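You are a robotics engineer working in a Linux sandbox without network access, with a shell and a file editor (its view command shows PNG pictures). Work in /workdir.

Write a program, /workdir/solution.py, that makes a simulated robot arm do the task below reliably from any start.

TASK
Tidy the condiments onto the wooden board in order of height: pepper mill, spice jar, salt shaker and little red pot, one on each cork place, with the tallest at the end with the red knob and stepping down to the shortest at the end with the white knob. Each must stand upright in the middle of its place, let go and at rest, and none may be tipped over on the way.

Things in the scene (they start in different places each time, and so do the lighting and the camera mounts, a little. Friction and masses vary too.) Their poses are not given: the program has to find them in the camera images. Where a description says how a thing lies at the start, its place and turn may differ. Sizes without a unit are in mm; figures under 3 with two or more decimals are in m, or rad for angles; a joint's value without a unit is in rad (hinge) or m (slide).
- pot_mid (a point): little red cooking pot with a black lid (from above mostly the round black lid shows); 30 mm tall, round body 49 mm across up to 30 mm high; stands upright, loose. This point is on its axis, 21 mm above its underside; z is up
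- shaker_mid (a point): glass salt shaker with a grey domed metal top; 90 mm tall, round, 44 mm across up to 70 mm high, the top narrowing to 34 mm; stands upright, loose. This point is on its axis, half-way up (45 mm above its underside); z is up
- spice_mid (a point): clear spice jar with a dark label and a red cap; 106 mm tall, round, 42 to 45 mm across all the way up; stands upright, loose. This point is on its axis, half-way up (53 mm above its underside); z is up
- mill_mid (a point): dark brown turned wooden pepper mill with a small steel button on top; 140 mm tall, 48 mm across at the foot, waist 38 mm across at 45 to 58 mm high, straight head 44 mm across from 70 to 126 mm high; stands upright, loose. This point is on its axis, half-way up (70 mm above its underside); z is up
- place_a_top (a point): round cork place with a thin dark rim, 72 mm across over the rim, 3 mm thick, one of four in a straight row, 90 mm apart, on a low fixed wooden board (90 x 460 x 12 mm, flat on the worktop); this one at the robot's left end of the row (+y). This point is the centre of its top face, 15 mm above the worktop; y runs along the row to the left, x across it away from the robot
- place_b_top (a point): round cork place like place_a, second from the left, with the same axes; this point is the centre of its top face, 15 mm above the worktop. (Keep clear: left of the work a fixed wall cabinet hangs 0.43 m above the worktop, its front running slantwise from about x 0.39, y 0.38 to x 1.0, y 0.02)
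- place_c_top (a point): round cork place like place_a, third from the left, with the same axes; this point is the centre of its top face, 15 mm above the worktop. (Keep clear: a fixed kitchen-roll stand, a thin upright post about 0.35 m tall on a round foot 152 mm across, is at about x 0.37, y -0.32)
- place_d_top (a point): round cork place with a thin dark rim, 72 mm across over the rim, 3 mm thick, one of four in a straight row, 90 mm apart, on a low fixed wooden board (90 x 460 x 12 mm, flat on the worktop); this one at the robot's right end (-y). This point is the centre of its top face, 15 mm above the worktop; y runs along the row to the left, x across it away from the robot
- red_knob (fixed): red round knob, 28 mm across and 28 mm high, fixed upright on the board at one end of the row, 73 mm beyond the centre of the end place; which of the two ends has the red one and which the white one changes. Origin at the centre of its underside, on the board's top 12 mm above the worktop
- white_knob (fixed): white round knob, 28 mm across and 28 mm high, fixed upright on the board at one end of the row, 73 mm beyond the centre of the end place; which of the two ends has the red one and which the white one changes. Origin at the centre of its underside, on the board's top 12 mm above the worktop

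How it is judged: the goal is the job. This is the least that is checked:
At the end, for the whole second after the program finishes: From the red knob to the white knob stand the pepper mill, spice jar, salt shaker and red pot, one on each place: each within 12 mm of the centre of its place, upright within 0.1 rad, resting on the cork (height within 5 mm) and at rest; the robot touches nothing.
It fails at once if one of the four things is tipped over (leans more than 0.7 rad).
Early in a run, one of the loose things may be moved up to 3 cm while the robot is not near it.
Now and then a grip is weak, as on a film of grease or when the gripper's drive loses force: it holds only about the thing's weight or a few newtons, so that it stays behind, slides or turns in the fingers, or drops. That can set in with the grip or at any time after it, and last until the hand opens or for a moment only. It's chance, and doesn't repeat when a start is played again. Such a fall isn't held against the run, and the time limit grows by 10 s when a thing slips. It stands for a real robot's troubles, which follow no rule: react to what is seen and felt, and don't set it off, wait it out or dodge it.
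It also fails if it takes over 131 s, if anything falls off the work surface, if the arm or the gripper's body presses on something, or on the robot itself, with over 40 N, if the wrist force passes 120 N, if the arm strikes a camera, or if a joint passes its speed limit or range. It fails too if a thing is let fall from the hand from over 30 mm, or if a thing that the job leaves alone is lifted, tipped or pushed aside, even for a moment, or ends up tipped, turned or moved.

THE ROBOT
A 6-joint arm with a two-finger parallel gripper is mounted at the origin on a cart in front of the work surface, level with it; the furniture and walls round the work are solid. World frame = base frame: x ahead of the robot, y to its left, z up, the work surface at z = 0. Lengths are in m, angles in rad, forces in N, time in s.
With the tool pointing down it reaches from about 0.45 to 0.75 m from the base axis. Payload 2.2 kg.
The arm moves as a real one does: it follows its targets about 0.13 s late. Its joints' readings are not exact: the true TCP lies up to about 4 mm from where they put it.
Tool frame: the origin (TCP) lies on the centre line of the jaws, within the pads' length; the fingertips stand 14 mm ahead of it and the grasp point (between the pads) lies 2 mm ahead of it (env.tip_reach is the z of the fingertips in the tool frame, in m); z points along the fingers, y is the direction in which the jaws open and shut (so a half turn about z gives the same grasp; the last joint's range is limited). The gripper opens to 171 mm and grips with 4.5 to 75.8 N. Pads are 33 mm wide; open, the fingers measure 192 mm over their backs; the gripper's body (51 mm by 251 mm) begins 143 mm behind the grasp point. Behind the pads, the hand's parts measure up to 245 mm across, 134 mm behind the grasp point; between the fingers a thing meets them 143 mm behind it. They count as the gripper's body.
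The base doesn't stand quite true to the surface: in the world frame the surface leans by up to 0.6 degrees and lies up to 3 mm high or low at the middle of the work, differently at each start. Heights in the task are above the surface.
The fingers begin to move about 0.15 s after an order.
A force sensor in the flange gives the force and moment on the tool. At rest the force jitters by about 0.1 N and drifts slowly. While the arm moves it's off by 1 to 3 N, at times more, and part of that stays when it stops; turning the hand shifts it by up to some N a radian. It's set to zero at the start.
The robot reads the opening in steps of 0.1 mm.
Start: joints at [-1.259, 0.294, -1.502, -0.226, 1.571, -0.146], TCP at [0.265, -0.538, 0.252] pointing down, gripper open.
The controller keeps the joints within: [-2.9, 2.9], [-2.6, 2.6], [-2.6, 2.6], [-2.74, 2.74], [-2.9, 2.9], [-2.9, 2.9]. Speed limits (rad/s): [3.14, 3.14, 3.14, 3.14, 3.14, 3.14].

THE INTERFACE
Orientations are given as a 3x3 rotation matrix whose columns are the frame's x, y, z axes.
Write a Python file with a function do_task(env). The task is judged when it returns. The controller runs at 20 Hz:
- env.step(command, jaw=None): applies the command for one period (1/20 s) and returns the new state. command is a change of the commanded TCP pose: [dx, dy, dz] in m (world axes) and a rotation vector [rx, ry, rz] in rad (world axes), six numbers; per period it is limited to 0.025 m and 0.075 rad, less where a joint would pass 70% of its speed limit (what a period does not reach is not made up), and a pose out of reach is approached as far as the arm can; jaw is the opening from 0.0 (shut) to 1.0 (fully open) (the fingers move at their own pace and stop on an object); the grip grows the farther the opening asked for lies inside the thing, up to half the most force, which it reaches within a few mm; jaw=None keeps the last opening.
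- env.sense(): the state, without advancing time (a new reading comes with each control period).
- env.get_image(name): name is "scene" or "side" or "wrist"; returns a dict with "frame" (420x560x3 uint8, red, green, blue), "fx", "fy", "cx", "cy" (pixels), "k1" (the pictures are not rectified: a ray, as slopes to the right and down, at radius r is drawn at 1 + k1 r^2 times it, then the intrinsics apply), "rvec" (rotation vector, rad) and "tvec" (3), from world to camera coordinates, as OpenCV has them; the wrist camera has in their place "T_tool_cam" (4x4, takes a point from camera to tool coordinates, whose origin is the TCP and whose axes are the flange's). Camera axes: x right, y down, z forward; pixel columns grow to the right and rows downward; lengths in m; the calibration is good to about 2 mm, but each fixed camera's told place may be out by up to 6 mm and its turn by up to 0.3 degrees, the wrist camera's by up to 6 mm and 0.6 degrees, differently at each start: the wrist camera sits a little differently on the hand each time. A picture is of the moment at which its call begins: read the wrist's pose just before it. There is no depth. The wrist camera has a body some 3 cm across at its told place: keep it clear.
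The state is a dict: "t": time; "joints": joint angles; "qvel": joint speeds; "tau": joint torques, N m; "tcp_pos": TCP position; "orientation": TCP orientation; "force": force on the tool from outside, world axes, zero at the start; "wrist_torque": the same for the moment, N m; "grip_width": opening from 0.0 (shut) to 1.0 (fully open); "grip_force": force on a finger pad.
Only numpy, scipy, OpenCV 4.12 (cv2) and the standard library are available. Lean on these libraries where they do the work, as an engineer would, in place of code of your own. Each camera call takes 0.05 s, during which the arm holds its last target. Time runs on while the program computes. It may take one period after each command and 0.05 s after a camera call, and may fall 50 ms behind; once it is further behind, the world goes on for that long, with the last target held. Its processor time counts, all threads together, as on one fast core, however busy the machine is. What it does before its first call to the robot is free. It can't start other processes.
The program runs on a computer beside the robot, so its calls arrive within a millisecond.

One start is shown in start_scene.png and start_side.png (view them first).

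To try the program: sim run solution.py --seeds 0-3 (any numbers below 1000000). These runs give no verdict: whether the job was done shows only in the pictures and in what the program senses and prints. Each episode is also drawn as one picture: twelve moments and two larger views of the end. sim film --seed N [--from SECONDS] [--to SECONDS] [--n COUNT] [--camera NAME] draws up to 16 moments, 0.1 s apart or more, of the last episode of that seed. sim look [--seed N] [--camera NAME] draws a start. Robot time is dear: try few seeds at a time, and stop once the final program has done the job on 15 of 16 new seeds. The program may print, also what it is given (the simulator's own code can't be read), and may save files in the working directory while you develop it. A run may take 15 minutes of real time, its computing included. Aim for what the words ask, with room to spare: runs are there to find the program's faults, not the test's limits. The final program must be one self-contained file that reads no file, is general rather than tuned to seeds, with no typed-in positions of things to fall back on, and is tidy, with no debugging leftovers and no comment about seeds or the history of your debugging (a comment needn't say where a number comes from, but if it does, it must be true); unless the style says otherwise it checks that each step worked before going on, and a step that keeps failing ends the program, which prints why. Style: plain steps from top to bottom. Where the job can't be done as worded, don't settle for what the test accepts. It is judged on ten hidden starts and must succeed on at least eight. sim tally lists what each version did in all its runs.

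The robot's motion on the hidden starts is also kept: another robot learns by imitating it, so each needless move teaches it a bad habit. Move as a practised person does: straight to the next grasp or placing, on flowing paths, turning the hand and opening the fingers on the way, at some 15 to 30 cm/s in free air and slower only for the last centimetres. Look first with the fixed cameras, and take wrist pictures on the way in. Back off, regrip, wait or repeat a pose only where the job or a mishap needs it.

View /workdir/start_scene.png

View /workdir/start_side.png

```bash
cd /workdir; ls -la; sim --help; sim run --help; sim look --help; sim film --help; nproc; python3 -c "import cv2,scipy,numpy;print(cv2.__version__,scipy.__version__,numpy.__version__)"
```

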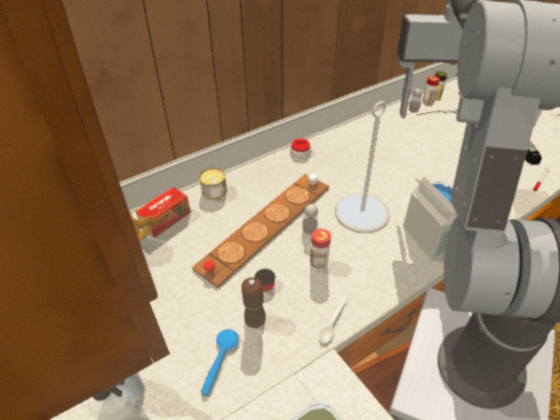

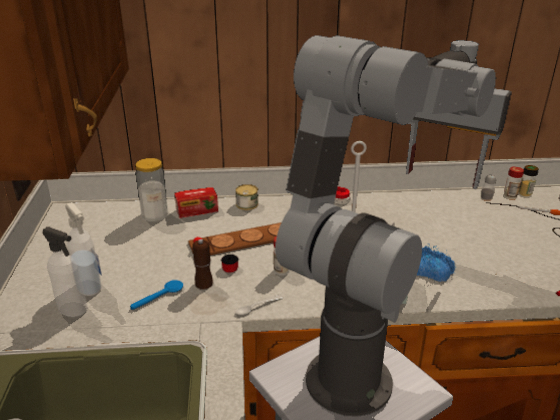

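```text
total 708
drwxr-xr-x  3 agent agent   4096 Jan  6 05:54 .
drwxr-xr-x 23 root  root    4096 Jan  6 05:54 ..
drwxr-xr-x  2 agent agent   4096 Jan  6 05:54 pics
-rw-r--r--  1 agent agent 365180 Jan  1  1970 start_scene.png
-rw-r--r--  1 agent agent 341651 Jan  1  1970 start_side.png
usage: sim [-h] {run,look,film,tally} ...

positional arguments:
  {run,look,film,tally}

options:
  -h, --help            show this help message and exit
usage: sim run [-h] [--seeds SEEDS] [--film] program

positional arguments:
  program

options:
  -h, --help     show this help message and exit
  --seeds SEEDS
  --film
usage: sim look [-h] [--seed SEED] [--camera CAMERA]

options:
  -h, --help       show this help message and exit
  --seed SEED
  --camera CAMERA
usage: sim film [-h] [--seed SEED] [--from START] [--to STOP] [--n N]
                [--camera CAMERA]

options:
  -h, --help       show this help message and exit
  --seed SEED
  --from START
  --to STOP
  --n N
  --camera CAMERA
4
4.12.0 1.16.1 2.3.5
```

```bash
cd /workdir; for s in 0 1 2 3 4 5; do sim look --seed $s; done; sim look --seed 0 --camera wrist; ls pics; sim tally
```

```text
picture: /workdir/pics/look_1.png
picture: /workdir/pics/look_2.png
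picture: /workdir/pics/look_3.png
picture: /workdir/pics/look_4.png
picture: /workdir/pics/look_5.png
picture: /workdir/pics/look_6.png
picture: /workdir/pics/look_7.png
look_1.png
look_2.png
look_3.png
look_4.png
look_5.png
look_6.png
look_7.png
no runs yet
```

```bash
cd /workdir; python3 -c "
import cv2,numpy as np
I=[cv2.imread(f'pics/look_{i}.png') for i in range(1,8)]
print([i.shape for i in I])
cv2.imwrite('m.png',np.vstack([np.hstack(I[0:3]),np.hstack(I[3:6])]))"
```

View /workdir/m.png

View /workdir/pics/look_7.png

```text
[(420, 560, 3), (420, 560, 3), (420, 560, 3), (420, 560, 3), (420, 560, 3), (420, 560, 3), (420, 560, 3)]
```

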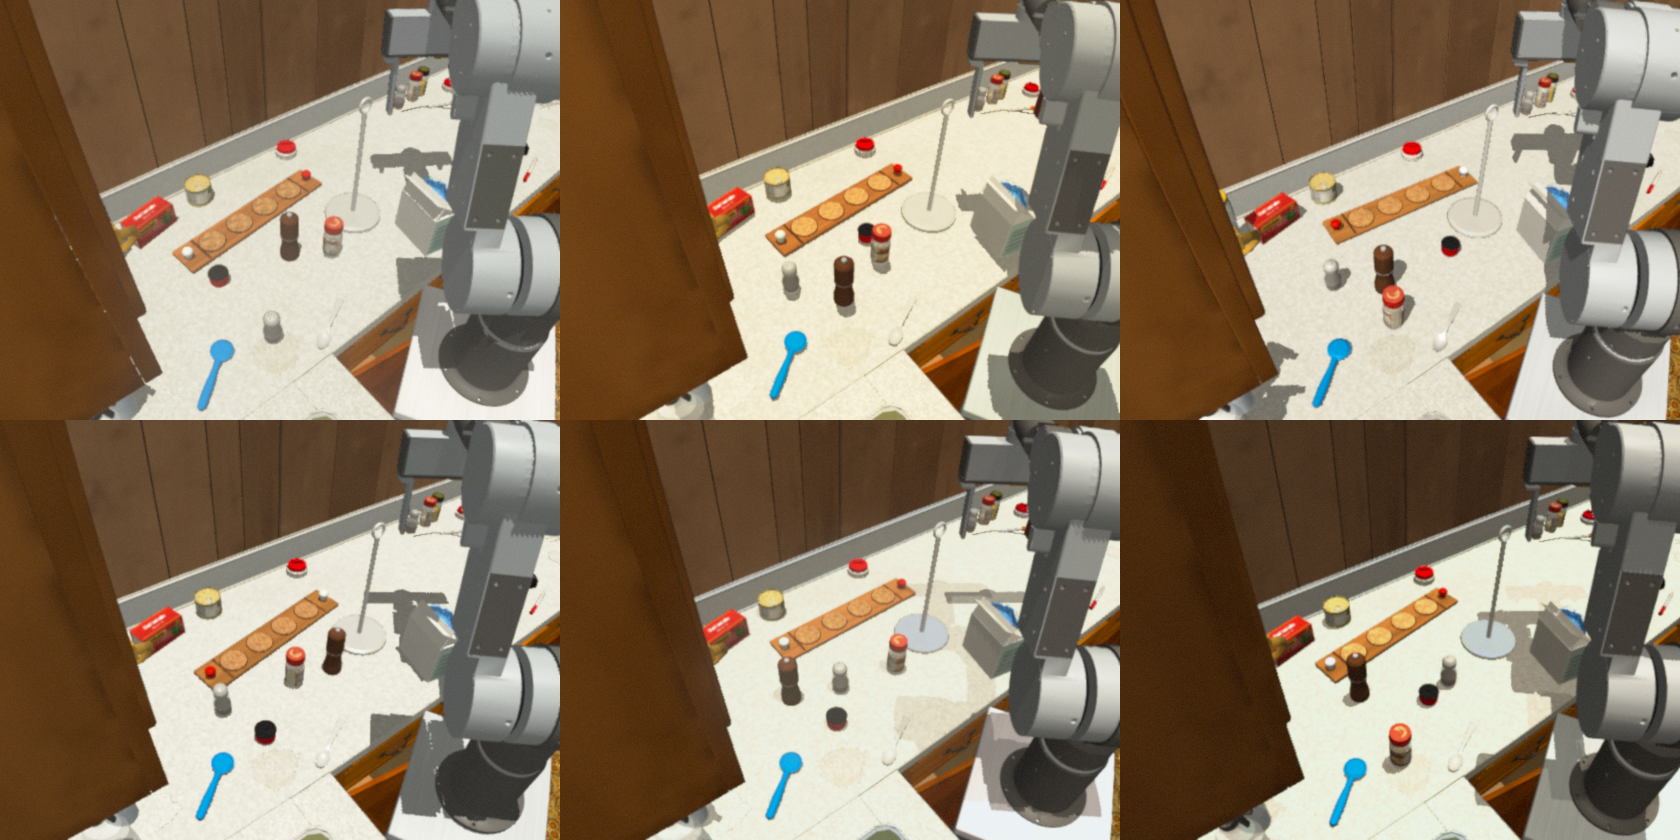

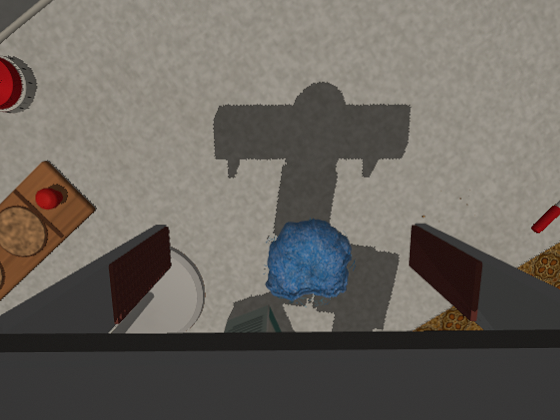

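```bash
cd /workdir; mkdir -p data; cat > cap.py <<'E'
import pickle,os,numpy as np
def do_task(env):
    s=env.sense()
    d={n:env.get_image(n) for n in ('scene','side','wrist')}
    d['s']=s
    n=len([f for f in os.listdir('/workdir/data') if f.startswith('st')])
    import hashlib
    h=hashlib.md5(d['scene']['frame'].tobytes()).hexdigest()[:6]
    pickle.dump(d,open(f'/workdir/data/st_{h}.pkl','wb'))
    np.set_printoptions(precision=4,suppress=True)
    print(h,[a for a in dir(env) if not a.startswith('_')],env.tip_reach)
    print(s)
    for k in ('scene','side','wrist'): print({a:b for a,b in d[k].items() if a!='frame'})
E
time sim run cap.py --seeds 0-1; ls data
```

```text
seed 0: ran (1.45 s)
  peaks (forces smoothed over 0.04 s; joint_speed as a share of its limit): {'wrist_N': 0.32, 'joint_speed': 0.0}
  printed:
    577471 ['IKError', 'get_image', 'sense', 'step', 'tip_reach'] 0.014
    {'t': 0.0, 'joints': array([-1.2593,  0.3021, -1.5124, -0.2202,  1.5709, -0.1463]), 'qvel': array([-0.0029,  0.0045, -0.0064,  0.0044, -0.0028, -0.0001]), 'tau': array([ -0.169 , -43.1028,  27.6845,  -6.355 ,  -0.0552,   0.0059]), 'tcp_pos': array([ 0.2633, -0.5325,  0.2416]), 'orientation': array([[ 0.4419, -0.8971, -0.0071],
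           [-0.8968, -0.4419,  0.0224],
           [-0.0232, -0.0035, -0.9997]]), 'force': array([0., 0., 0.]), 'wrist_torque': array([-0.0001, -0.0008,  0.0005]), 'grip_force': 0.0, 'grip_width': 0.9999416637498543}
    {'fx': 440.31188897212274, 'fy': 440.31188897212274, 'cx': 281.4161877103802, 'cy': 207.02165661145418, 'k1': -0.11133370328979417, 'rvec': array([ 0.5179, -2.699 ,  1.1361]), 'tvec': array([0.406 , 0.3194, 0.8694])}
    {'fx': 564.2065731335952, 'fy': 564.2065731335952, 'cx': 277.03269423663824, 'cy': 212.90595899632396, 'k1': 0.04245201839859373, 'rvec': array([ 1.0702, -2.1347,  1.2022]), 'tvec': array([0.1503, 0.3443, 1.2352])}
    {'fx': 341.4474395119431, 'fy': 341.4474395119431, 'cx': 282.22303096344376, 'cy': 212.0099646219187, 'k1': -0.0046484882311871156, 'T_tool_cam': array([[-0.0001, -0.9824, -0.187 ,  0.065 ],
           [ 1.    , -0.0001, -0.    , -0.0043],
           [-0.    , -0.187 ,  0.9824, -0.2247],
           [ 0.    ,  0.    ,  0.    ,  1.    ]])}
seed 1: ran (1.45 s)
  peaks (forces smoothed over 0.04 s; joint_speed as a share of its limit): {'wrist_N': 0.33, 'joint_speed': 0.0}
  printed:
    01d24b ['IKError', 'get_image', 'sense', 'step', 'tip_reach'] 0.014
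    {'t': 0.0, 'joints': array([-1.2594,  0.3021, -1.5124, -0.2202,  1.5709, -0.1463]), 'qvel': array([-0.0038,  0.005 , -0.0063,  0.0043, -0.0011,  0.0007]), 'tau': array([  0.3886, -43.2472,  27.6613,  -6.3503,  -0.0005,   0.0137]), 'tcp_pos': array([ 0.2633, -0.5325,  0.2416]), 'orientation': array([[ 0.4418, -0.8971, -0.0071],
           [-0.8968, -0.4418,  0.0224],
           [-0.0232, -0.0035, -0.9997]]), 'force': array([0., 0., 0.]), 'wrist_torque': array([0.0093, 0.0062, 0.0035]), 'grip_force': 0.0, 'grip_width': 0.9999416637498543}
    {'fx': 440.31188897212274, 'fy': 440.31188897212274, 'cx': 281.4161877103802, 'cy': 207.02165661145418, 'k1': -0.11133370328979417, 'rvec': array([ 0.6038, -2.6835,  1.1333]), 'tvec': array([0.4382, 0.3297, 0.8682])}
    {'fx': 564.2065731335952, 'fy': 564.2065731335952, 'cx': 277.03269423663824, 'cy': 212.90595899632396, 'k1': 0.04245201839859373, 'rvec': array([ 1.0831, -2.1637,  1.2024]), 'tvec': array([0.1463, 0.3483, 1.246 ])}
    {'fx': 341.4474395119431, 'fy': 341.4474395119431, 'cx': 282.22303096344376, 'cy': 212.0099646219187, 'k1': -0.0046484882311871156, 'T_tool_cam': array([[-0.0001, -0.9824, -0.187 ,  0.065 ],
           [ 1.    , -0.0001, -0.    , -0.0043],
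           [-0.    , -0.187 ,  0.9824, -0.2247],
           [ 0.    ,  0.    ,  0.    ,  1.    ]])}
2 run
st_01d24b.pkl
st_577471.pkl

real	0m31.407s
user	0m0.073s
sys	0m0.020s
```

```bash
cd /workdir; mv data/st_577471.pkl data/s0.pkl; mv data/st_01d24b.pkl data/s1.pkl
cat > cap.py <<'E'
import pickle,hashlib
def do_task(env):
    s=env.sense()
    d={n:env.get_image(n) for n in ('scene','side','wrist')}
    d['s']=s
    h=hashlib.md5(d['scene']['frame'].tobytes()).hexdigest()[:6]
    pickle.dump(d,open(f'/workdir/data/st_{h}.pkl','wb'))
    print('H',h)
E
sim run cap.py --seeds 2-13 > o.txt; python3 - <<'E'
import re,os
t=open('o.txt').read()
for s,h in re.findall(r'seed (\d+):.*?H (\w+)',t,re.S): os.rename(f'data/st_{h}.pkl',f'data/s{s}.pkl')
E
cat > top.py <<'E'
import pickle,cv2,numpy as np
def proj(c,P):
    R=cv2.Rodrigues(np.array(c['rvec']))[0]; p=P@R.T+c['tvec']; a=p[...,:2]/p[...,2:]
    a=a*(1+c['k1']*(a**2).sum(-1,keepdims=True)); return a*[c['fx'],c['fy']]+[c['cx'],c['cy']]
out=[]
for s in range(12):
    d=pickle.load(open(f'data/s{s}.pkl','rb')); c=d['scene']
    if s<2:
      for k in('scene','side'): print(-cv2.Rodrigues(d[k]['rvec'])[0].T@d[k]['tvec'])
    X,Y=np.meshgrid(np.arange(0.9,0.1,-0.002),np.arange(0.45,-0.55,-0.002),indexing='ij')
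    uv=proj(c,np.stack([X,Y,0*X+0.012],-1)).astype('f')
    im=cv2.remap(c['frame'],uv[...,0],uv[...,1],1)[...,::-1].copy()
    for x in range(0,400,50): cv2.line(im,(0,x),(500,x),(0,160,0)); cv2.putText(im,'%.1f'%(0.9-x*.002),(0,x+12),0,.4,(255,255,0))
    for y in range(25,500,50): cv2.line(im,(y,0),(y,400),(0,160,0)); cv2.putText(im,'%.1f'%(0.45-y*.002),(y,395),0,.4,(255,255,0))
    out.append(im)
cv2.imwrite('m.png',np.vstack([np.hstack(out[i:i+4]) for i in (0,4,8)]))
cv2.imwrite('m2.png',np.vstack([np.hstack([pickle.load(open(f'data/s{s}.pkl','rb'))['side']['frame'][...,::-1] for s in range(i,i+3)]) for i in (0,3)]))
E
python3 top.py
```

View /workdir/m.png

View /workdir/m2.png

```text
[0.20906202 0.51915215 0.84232771]
[-0.63875192  0.62951078  0.92870859]
[0.23203766 0.5426738  0.84037149]
[-0.6134679   0.64017814  0.95347599]
```

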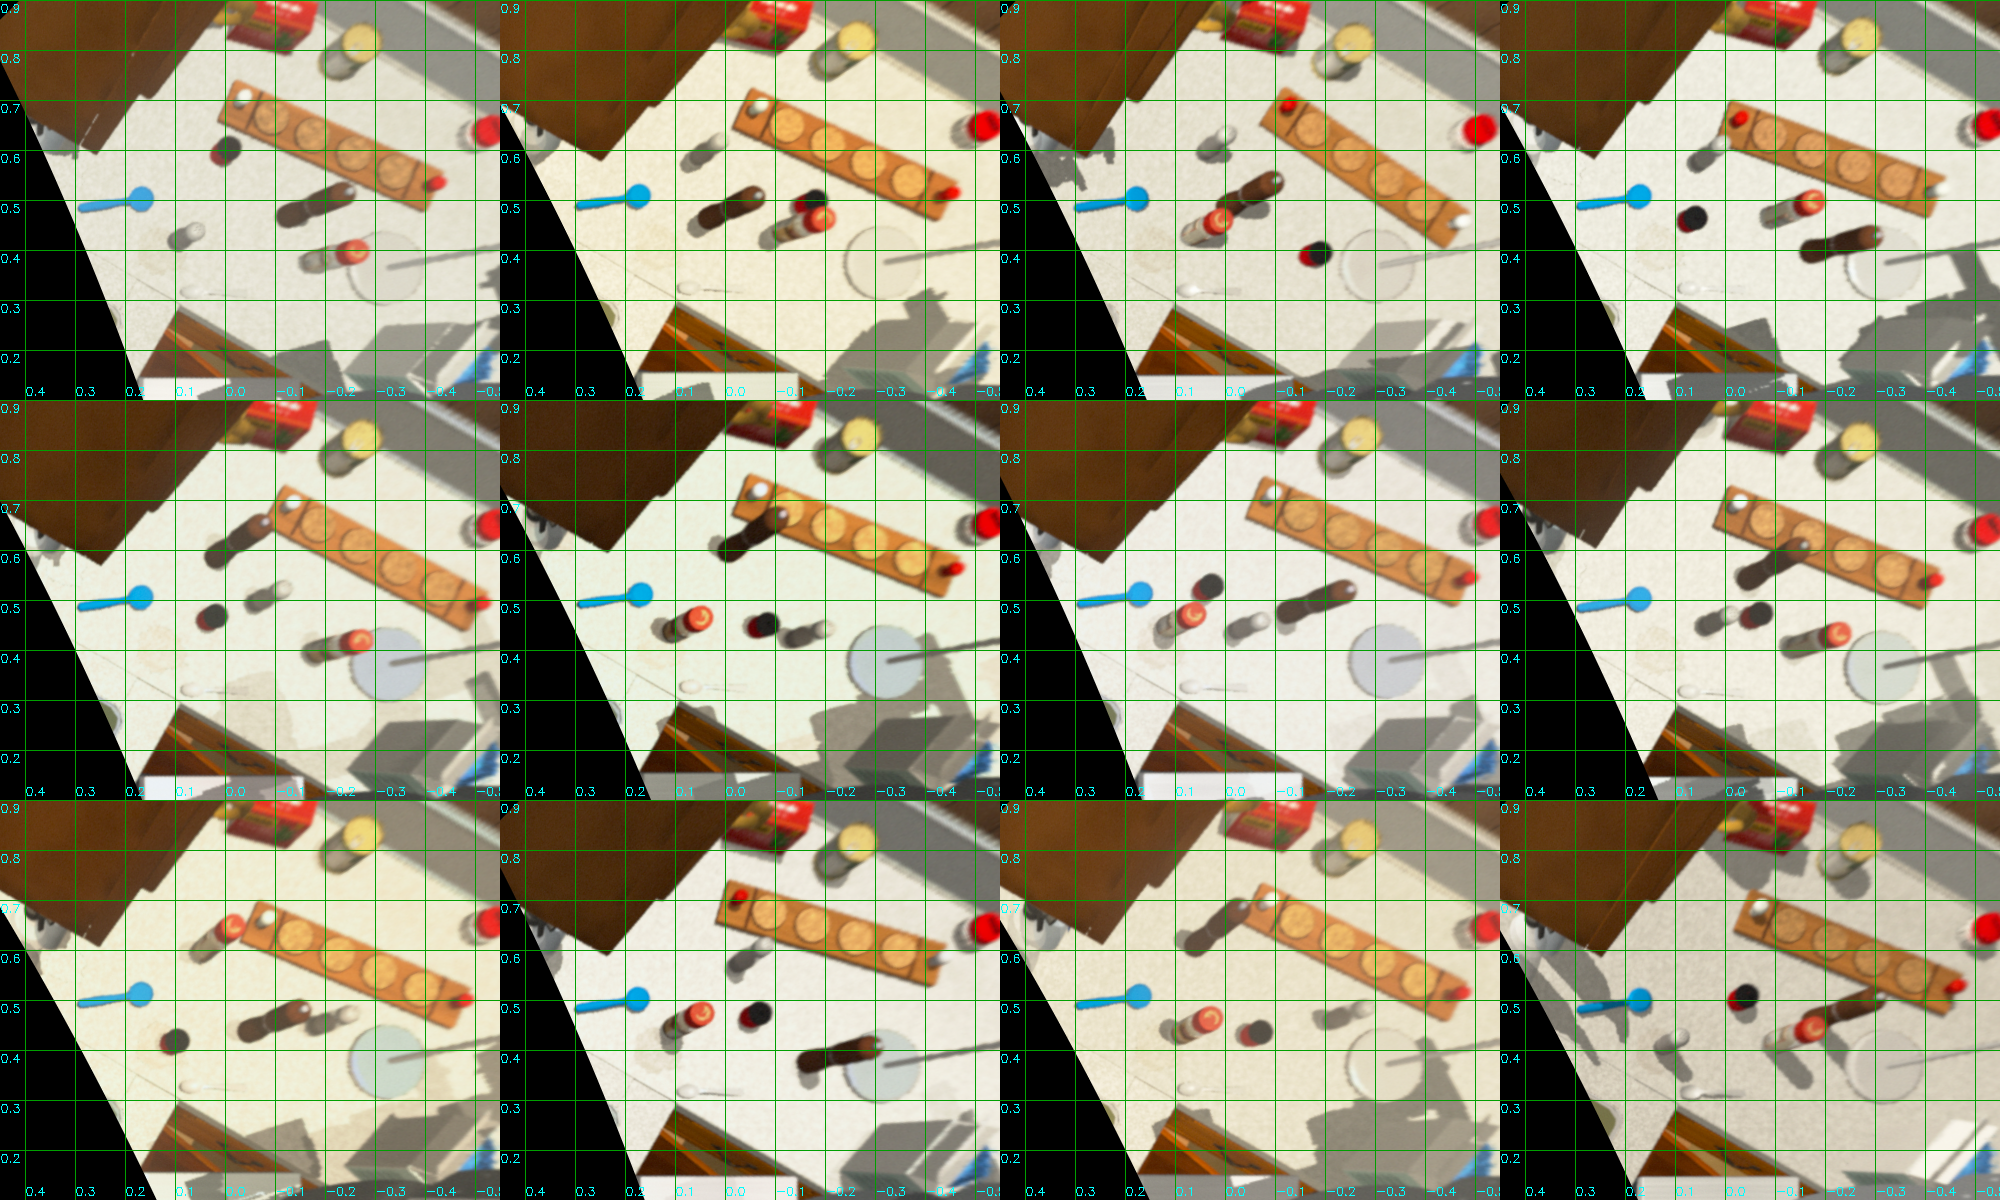

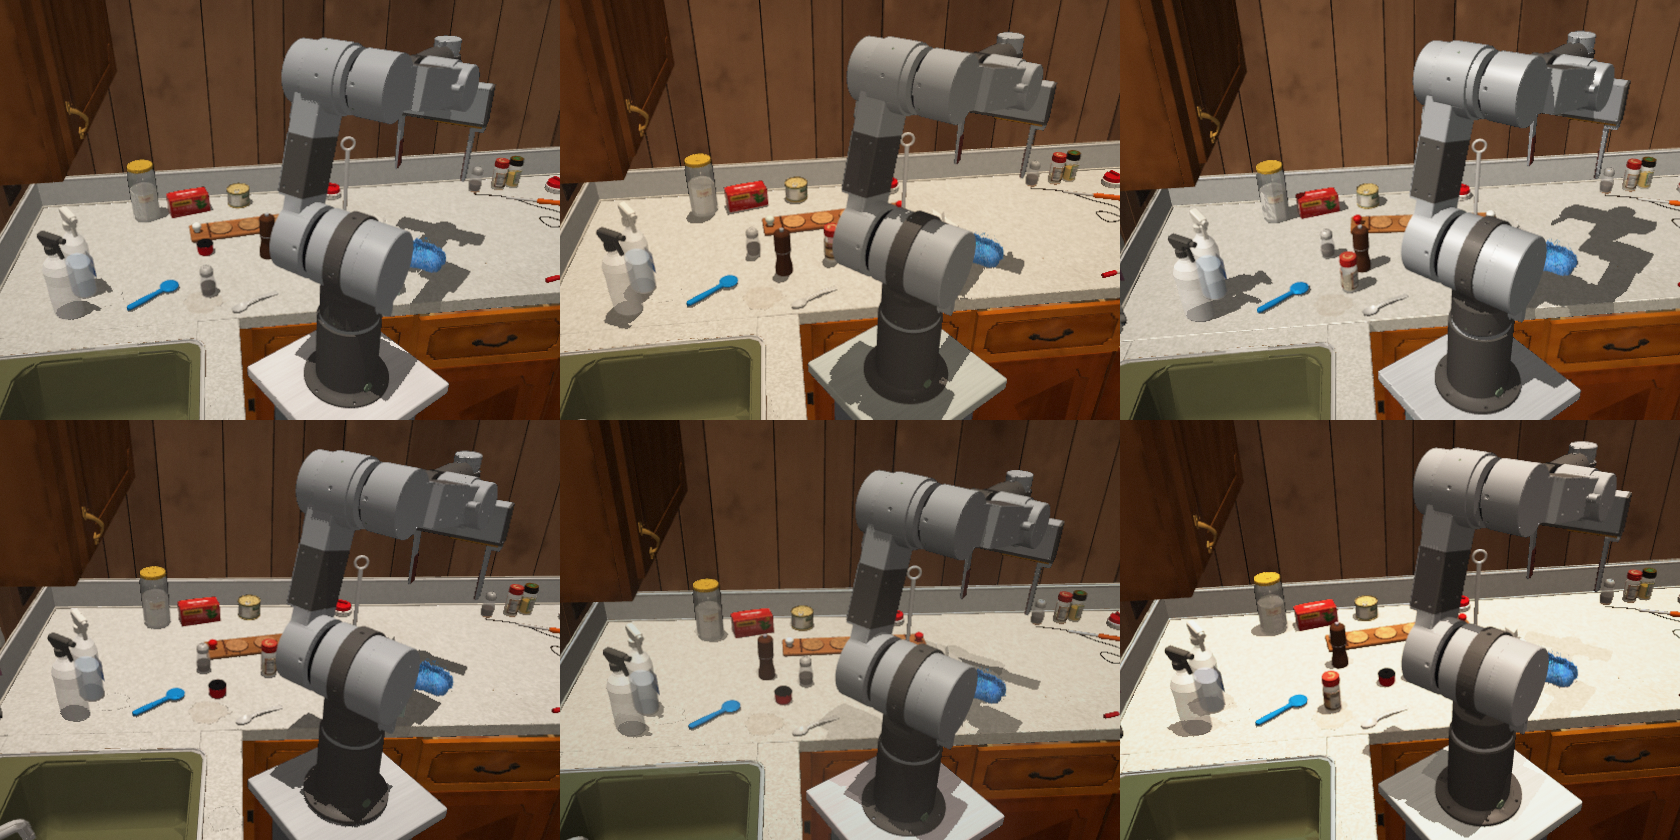

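```bash
cd /workdir; cat > ex1.py <<'E'
import pickle,numpy as np
from scipy.spatial.transform import Rotation as Ro
def Rd(a): return np.array([[np.cos(a),np.sin(a),0],[np.sin(a),-np.cos(a),0],[0,0,-1]])
def do_task(env):
    s=env.sense(); log=[]; ims=[]
    p=np.array([0.265,-0.538,0.252]); a=-1.113
    def snap():
        s=env.sense(); d={'s':s,'wrist':env.get_image('wrist')}
        d['scene']=env.get_image('scene'); d['side']=env.get_image('side'); ims.append(d)
    def go(q,b,T,jaw=None,hold=10):
        nonlocal p,a
        p0,a0=p.copy(),a; n=int(T*20)
        for i in range(1,n+hold+1):
            u=min(1,i/n); u=u*u*(3-2*u)
            pn=p0+(np.array(q)-p0)*u; an=a0+(b-a0)*u
            s=env.step([*(pn-p),0,0,an-a],jaw); p,a=pn,an
            log.append(dict(s,cmd=p.copy(),a=a,jaw=jaw))
        print(q,np.round(s['tcp_pos']-p,4),np.round(Ro.from_matrix(s['orientation']@Rd(a).T).as_rotvec(),4),np.round(s['joints'],3),np.round(s['force'],2))
    snap()
    go([0.265,-0.538,0.40],-1.113,1,hold=4)
    go([0.55,-0.25,0.40],-0.5,2);snap()
    go([0.50,0.0,0.25],-0.2,1.5,0.45);snap()
    go([0.45,-0.07,0.17],-0.4,1);snap()
    go([0.65,-0.1,0.17],-0.4,1.2,0.26);snap()
    go([0.65,-0.1,0.06],-0.4,1,0.0);snap()
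    go([0.65,-0.1,0.17],-0.4,1,0.4,hold=0)
    go([0.55,-0.33,0.17],-0.4,1.5);snap()
    pickle.dump((log,ims),open('/workdir/data/ex1.pkl','wb'))
E
sim run ex1.py --seeds 0; python3 -c "
import pickle,cv2,numpy as np
l,I=pickle.load(open('data/ex1.pkl','rb'))
for j,r in enumerate((range(0,4),range(4,7))):
  cv2.imwrite(f'm{j}.png',np.vstack([np.hstack([I[i][k]['frame'][...,::-1] for k in('scene','side','wrist')]) for i in r]))"
```

View /workdir/m0.png

View /workdir/m1.png

```text
seed 0: ran (15.75 s)
  peaks (forces smoothed over 0.04 s; joint_speed as a share of its limit): {'wrist_N': 1.79, 'joint_speed': 0.31}
  printed:
    [0.265, -0.538, 0.4] [-0.      0.0005 -0.0018] [ 0.0039  0.0011 -0.    ] [-1.259  0.314 -0.96   0.301  1.571 -0.146] [-0.27 -0.25 -0.41]
    [0.55, -0.25, 0.4] [-0.     -0.0005  0.0006] [-0.0001 -0.0001 -0.0005] [-0.573  0.33  -0.933  0.308  1.571 -0.072] [-6.26 -0.69 -0.54]
    [0.5, 0.0, 0.25] [ 0.0004 -0.0006  0.0011] [-0.0004 -0.0012 -0.0006] [-0.177 -0.019 -1.87  -0.281  1.571  0.024] [-7.25 -1.98 -0.16]
    [0.45, -0.07, 0.17] [ 0.0004 -0.0001  0.0007] [-0.0002 -0.0005  0.0004] [-0.348 -0.045 -2.204 -0.589  1.571  0.052] [-5.68 -0.72 -0.41]
    [0.65, -0.1, 0.17] [-0.     -0.0002  0.0001] [ 0.0002  0.0005 -0.0001] [-0.286  0.554 -1.421 -0.404  1.571  0.114] [-6.65 -1.02 -1.  ]
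    [0.65, -0.1, 0.06] [ 0.0005 -0.0003  0.001 ] [-0.0002 -0.0009  0.    ] [-0.286  0.739 -1.542 -0.712  1.571  0.114] [-6.78 -0.88 -0.84]
    [0.65, -0.1, 0.17] [ 0.0012 -0.0004 -0.0025] [-0.0013 -0.0048  0.0001] [-0.286  0.558 -1.43  -0.422  1.571  0.114] [-6.8  -0.41 -0.03]
    [0.55, -0.33, 0.17] [0.0004 0.0001 0.0005] [-0.0001 -0.      0.0007] [-0.677  0.506 -1.497 -0.433  1.571 -0.277] [-6.85 -0.17 -0.15]
seed 0 drawn, picture: /workdir/pics/film_15_0.png
1 run
```

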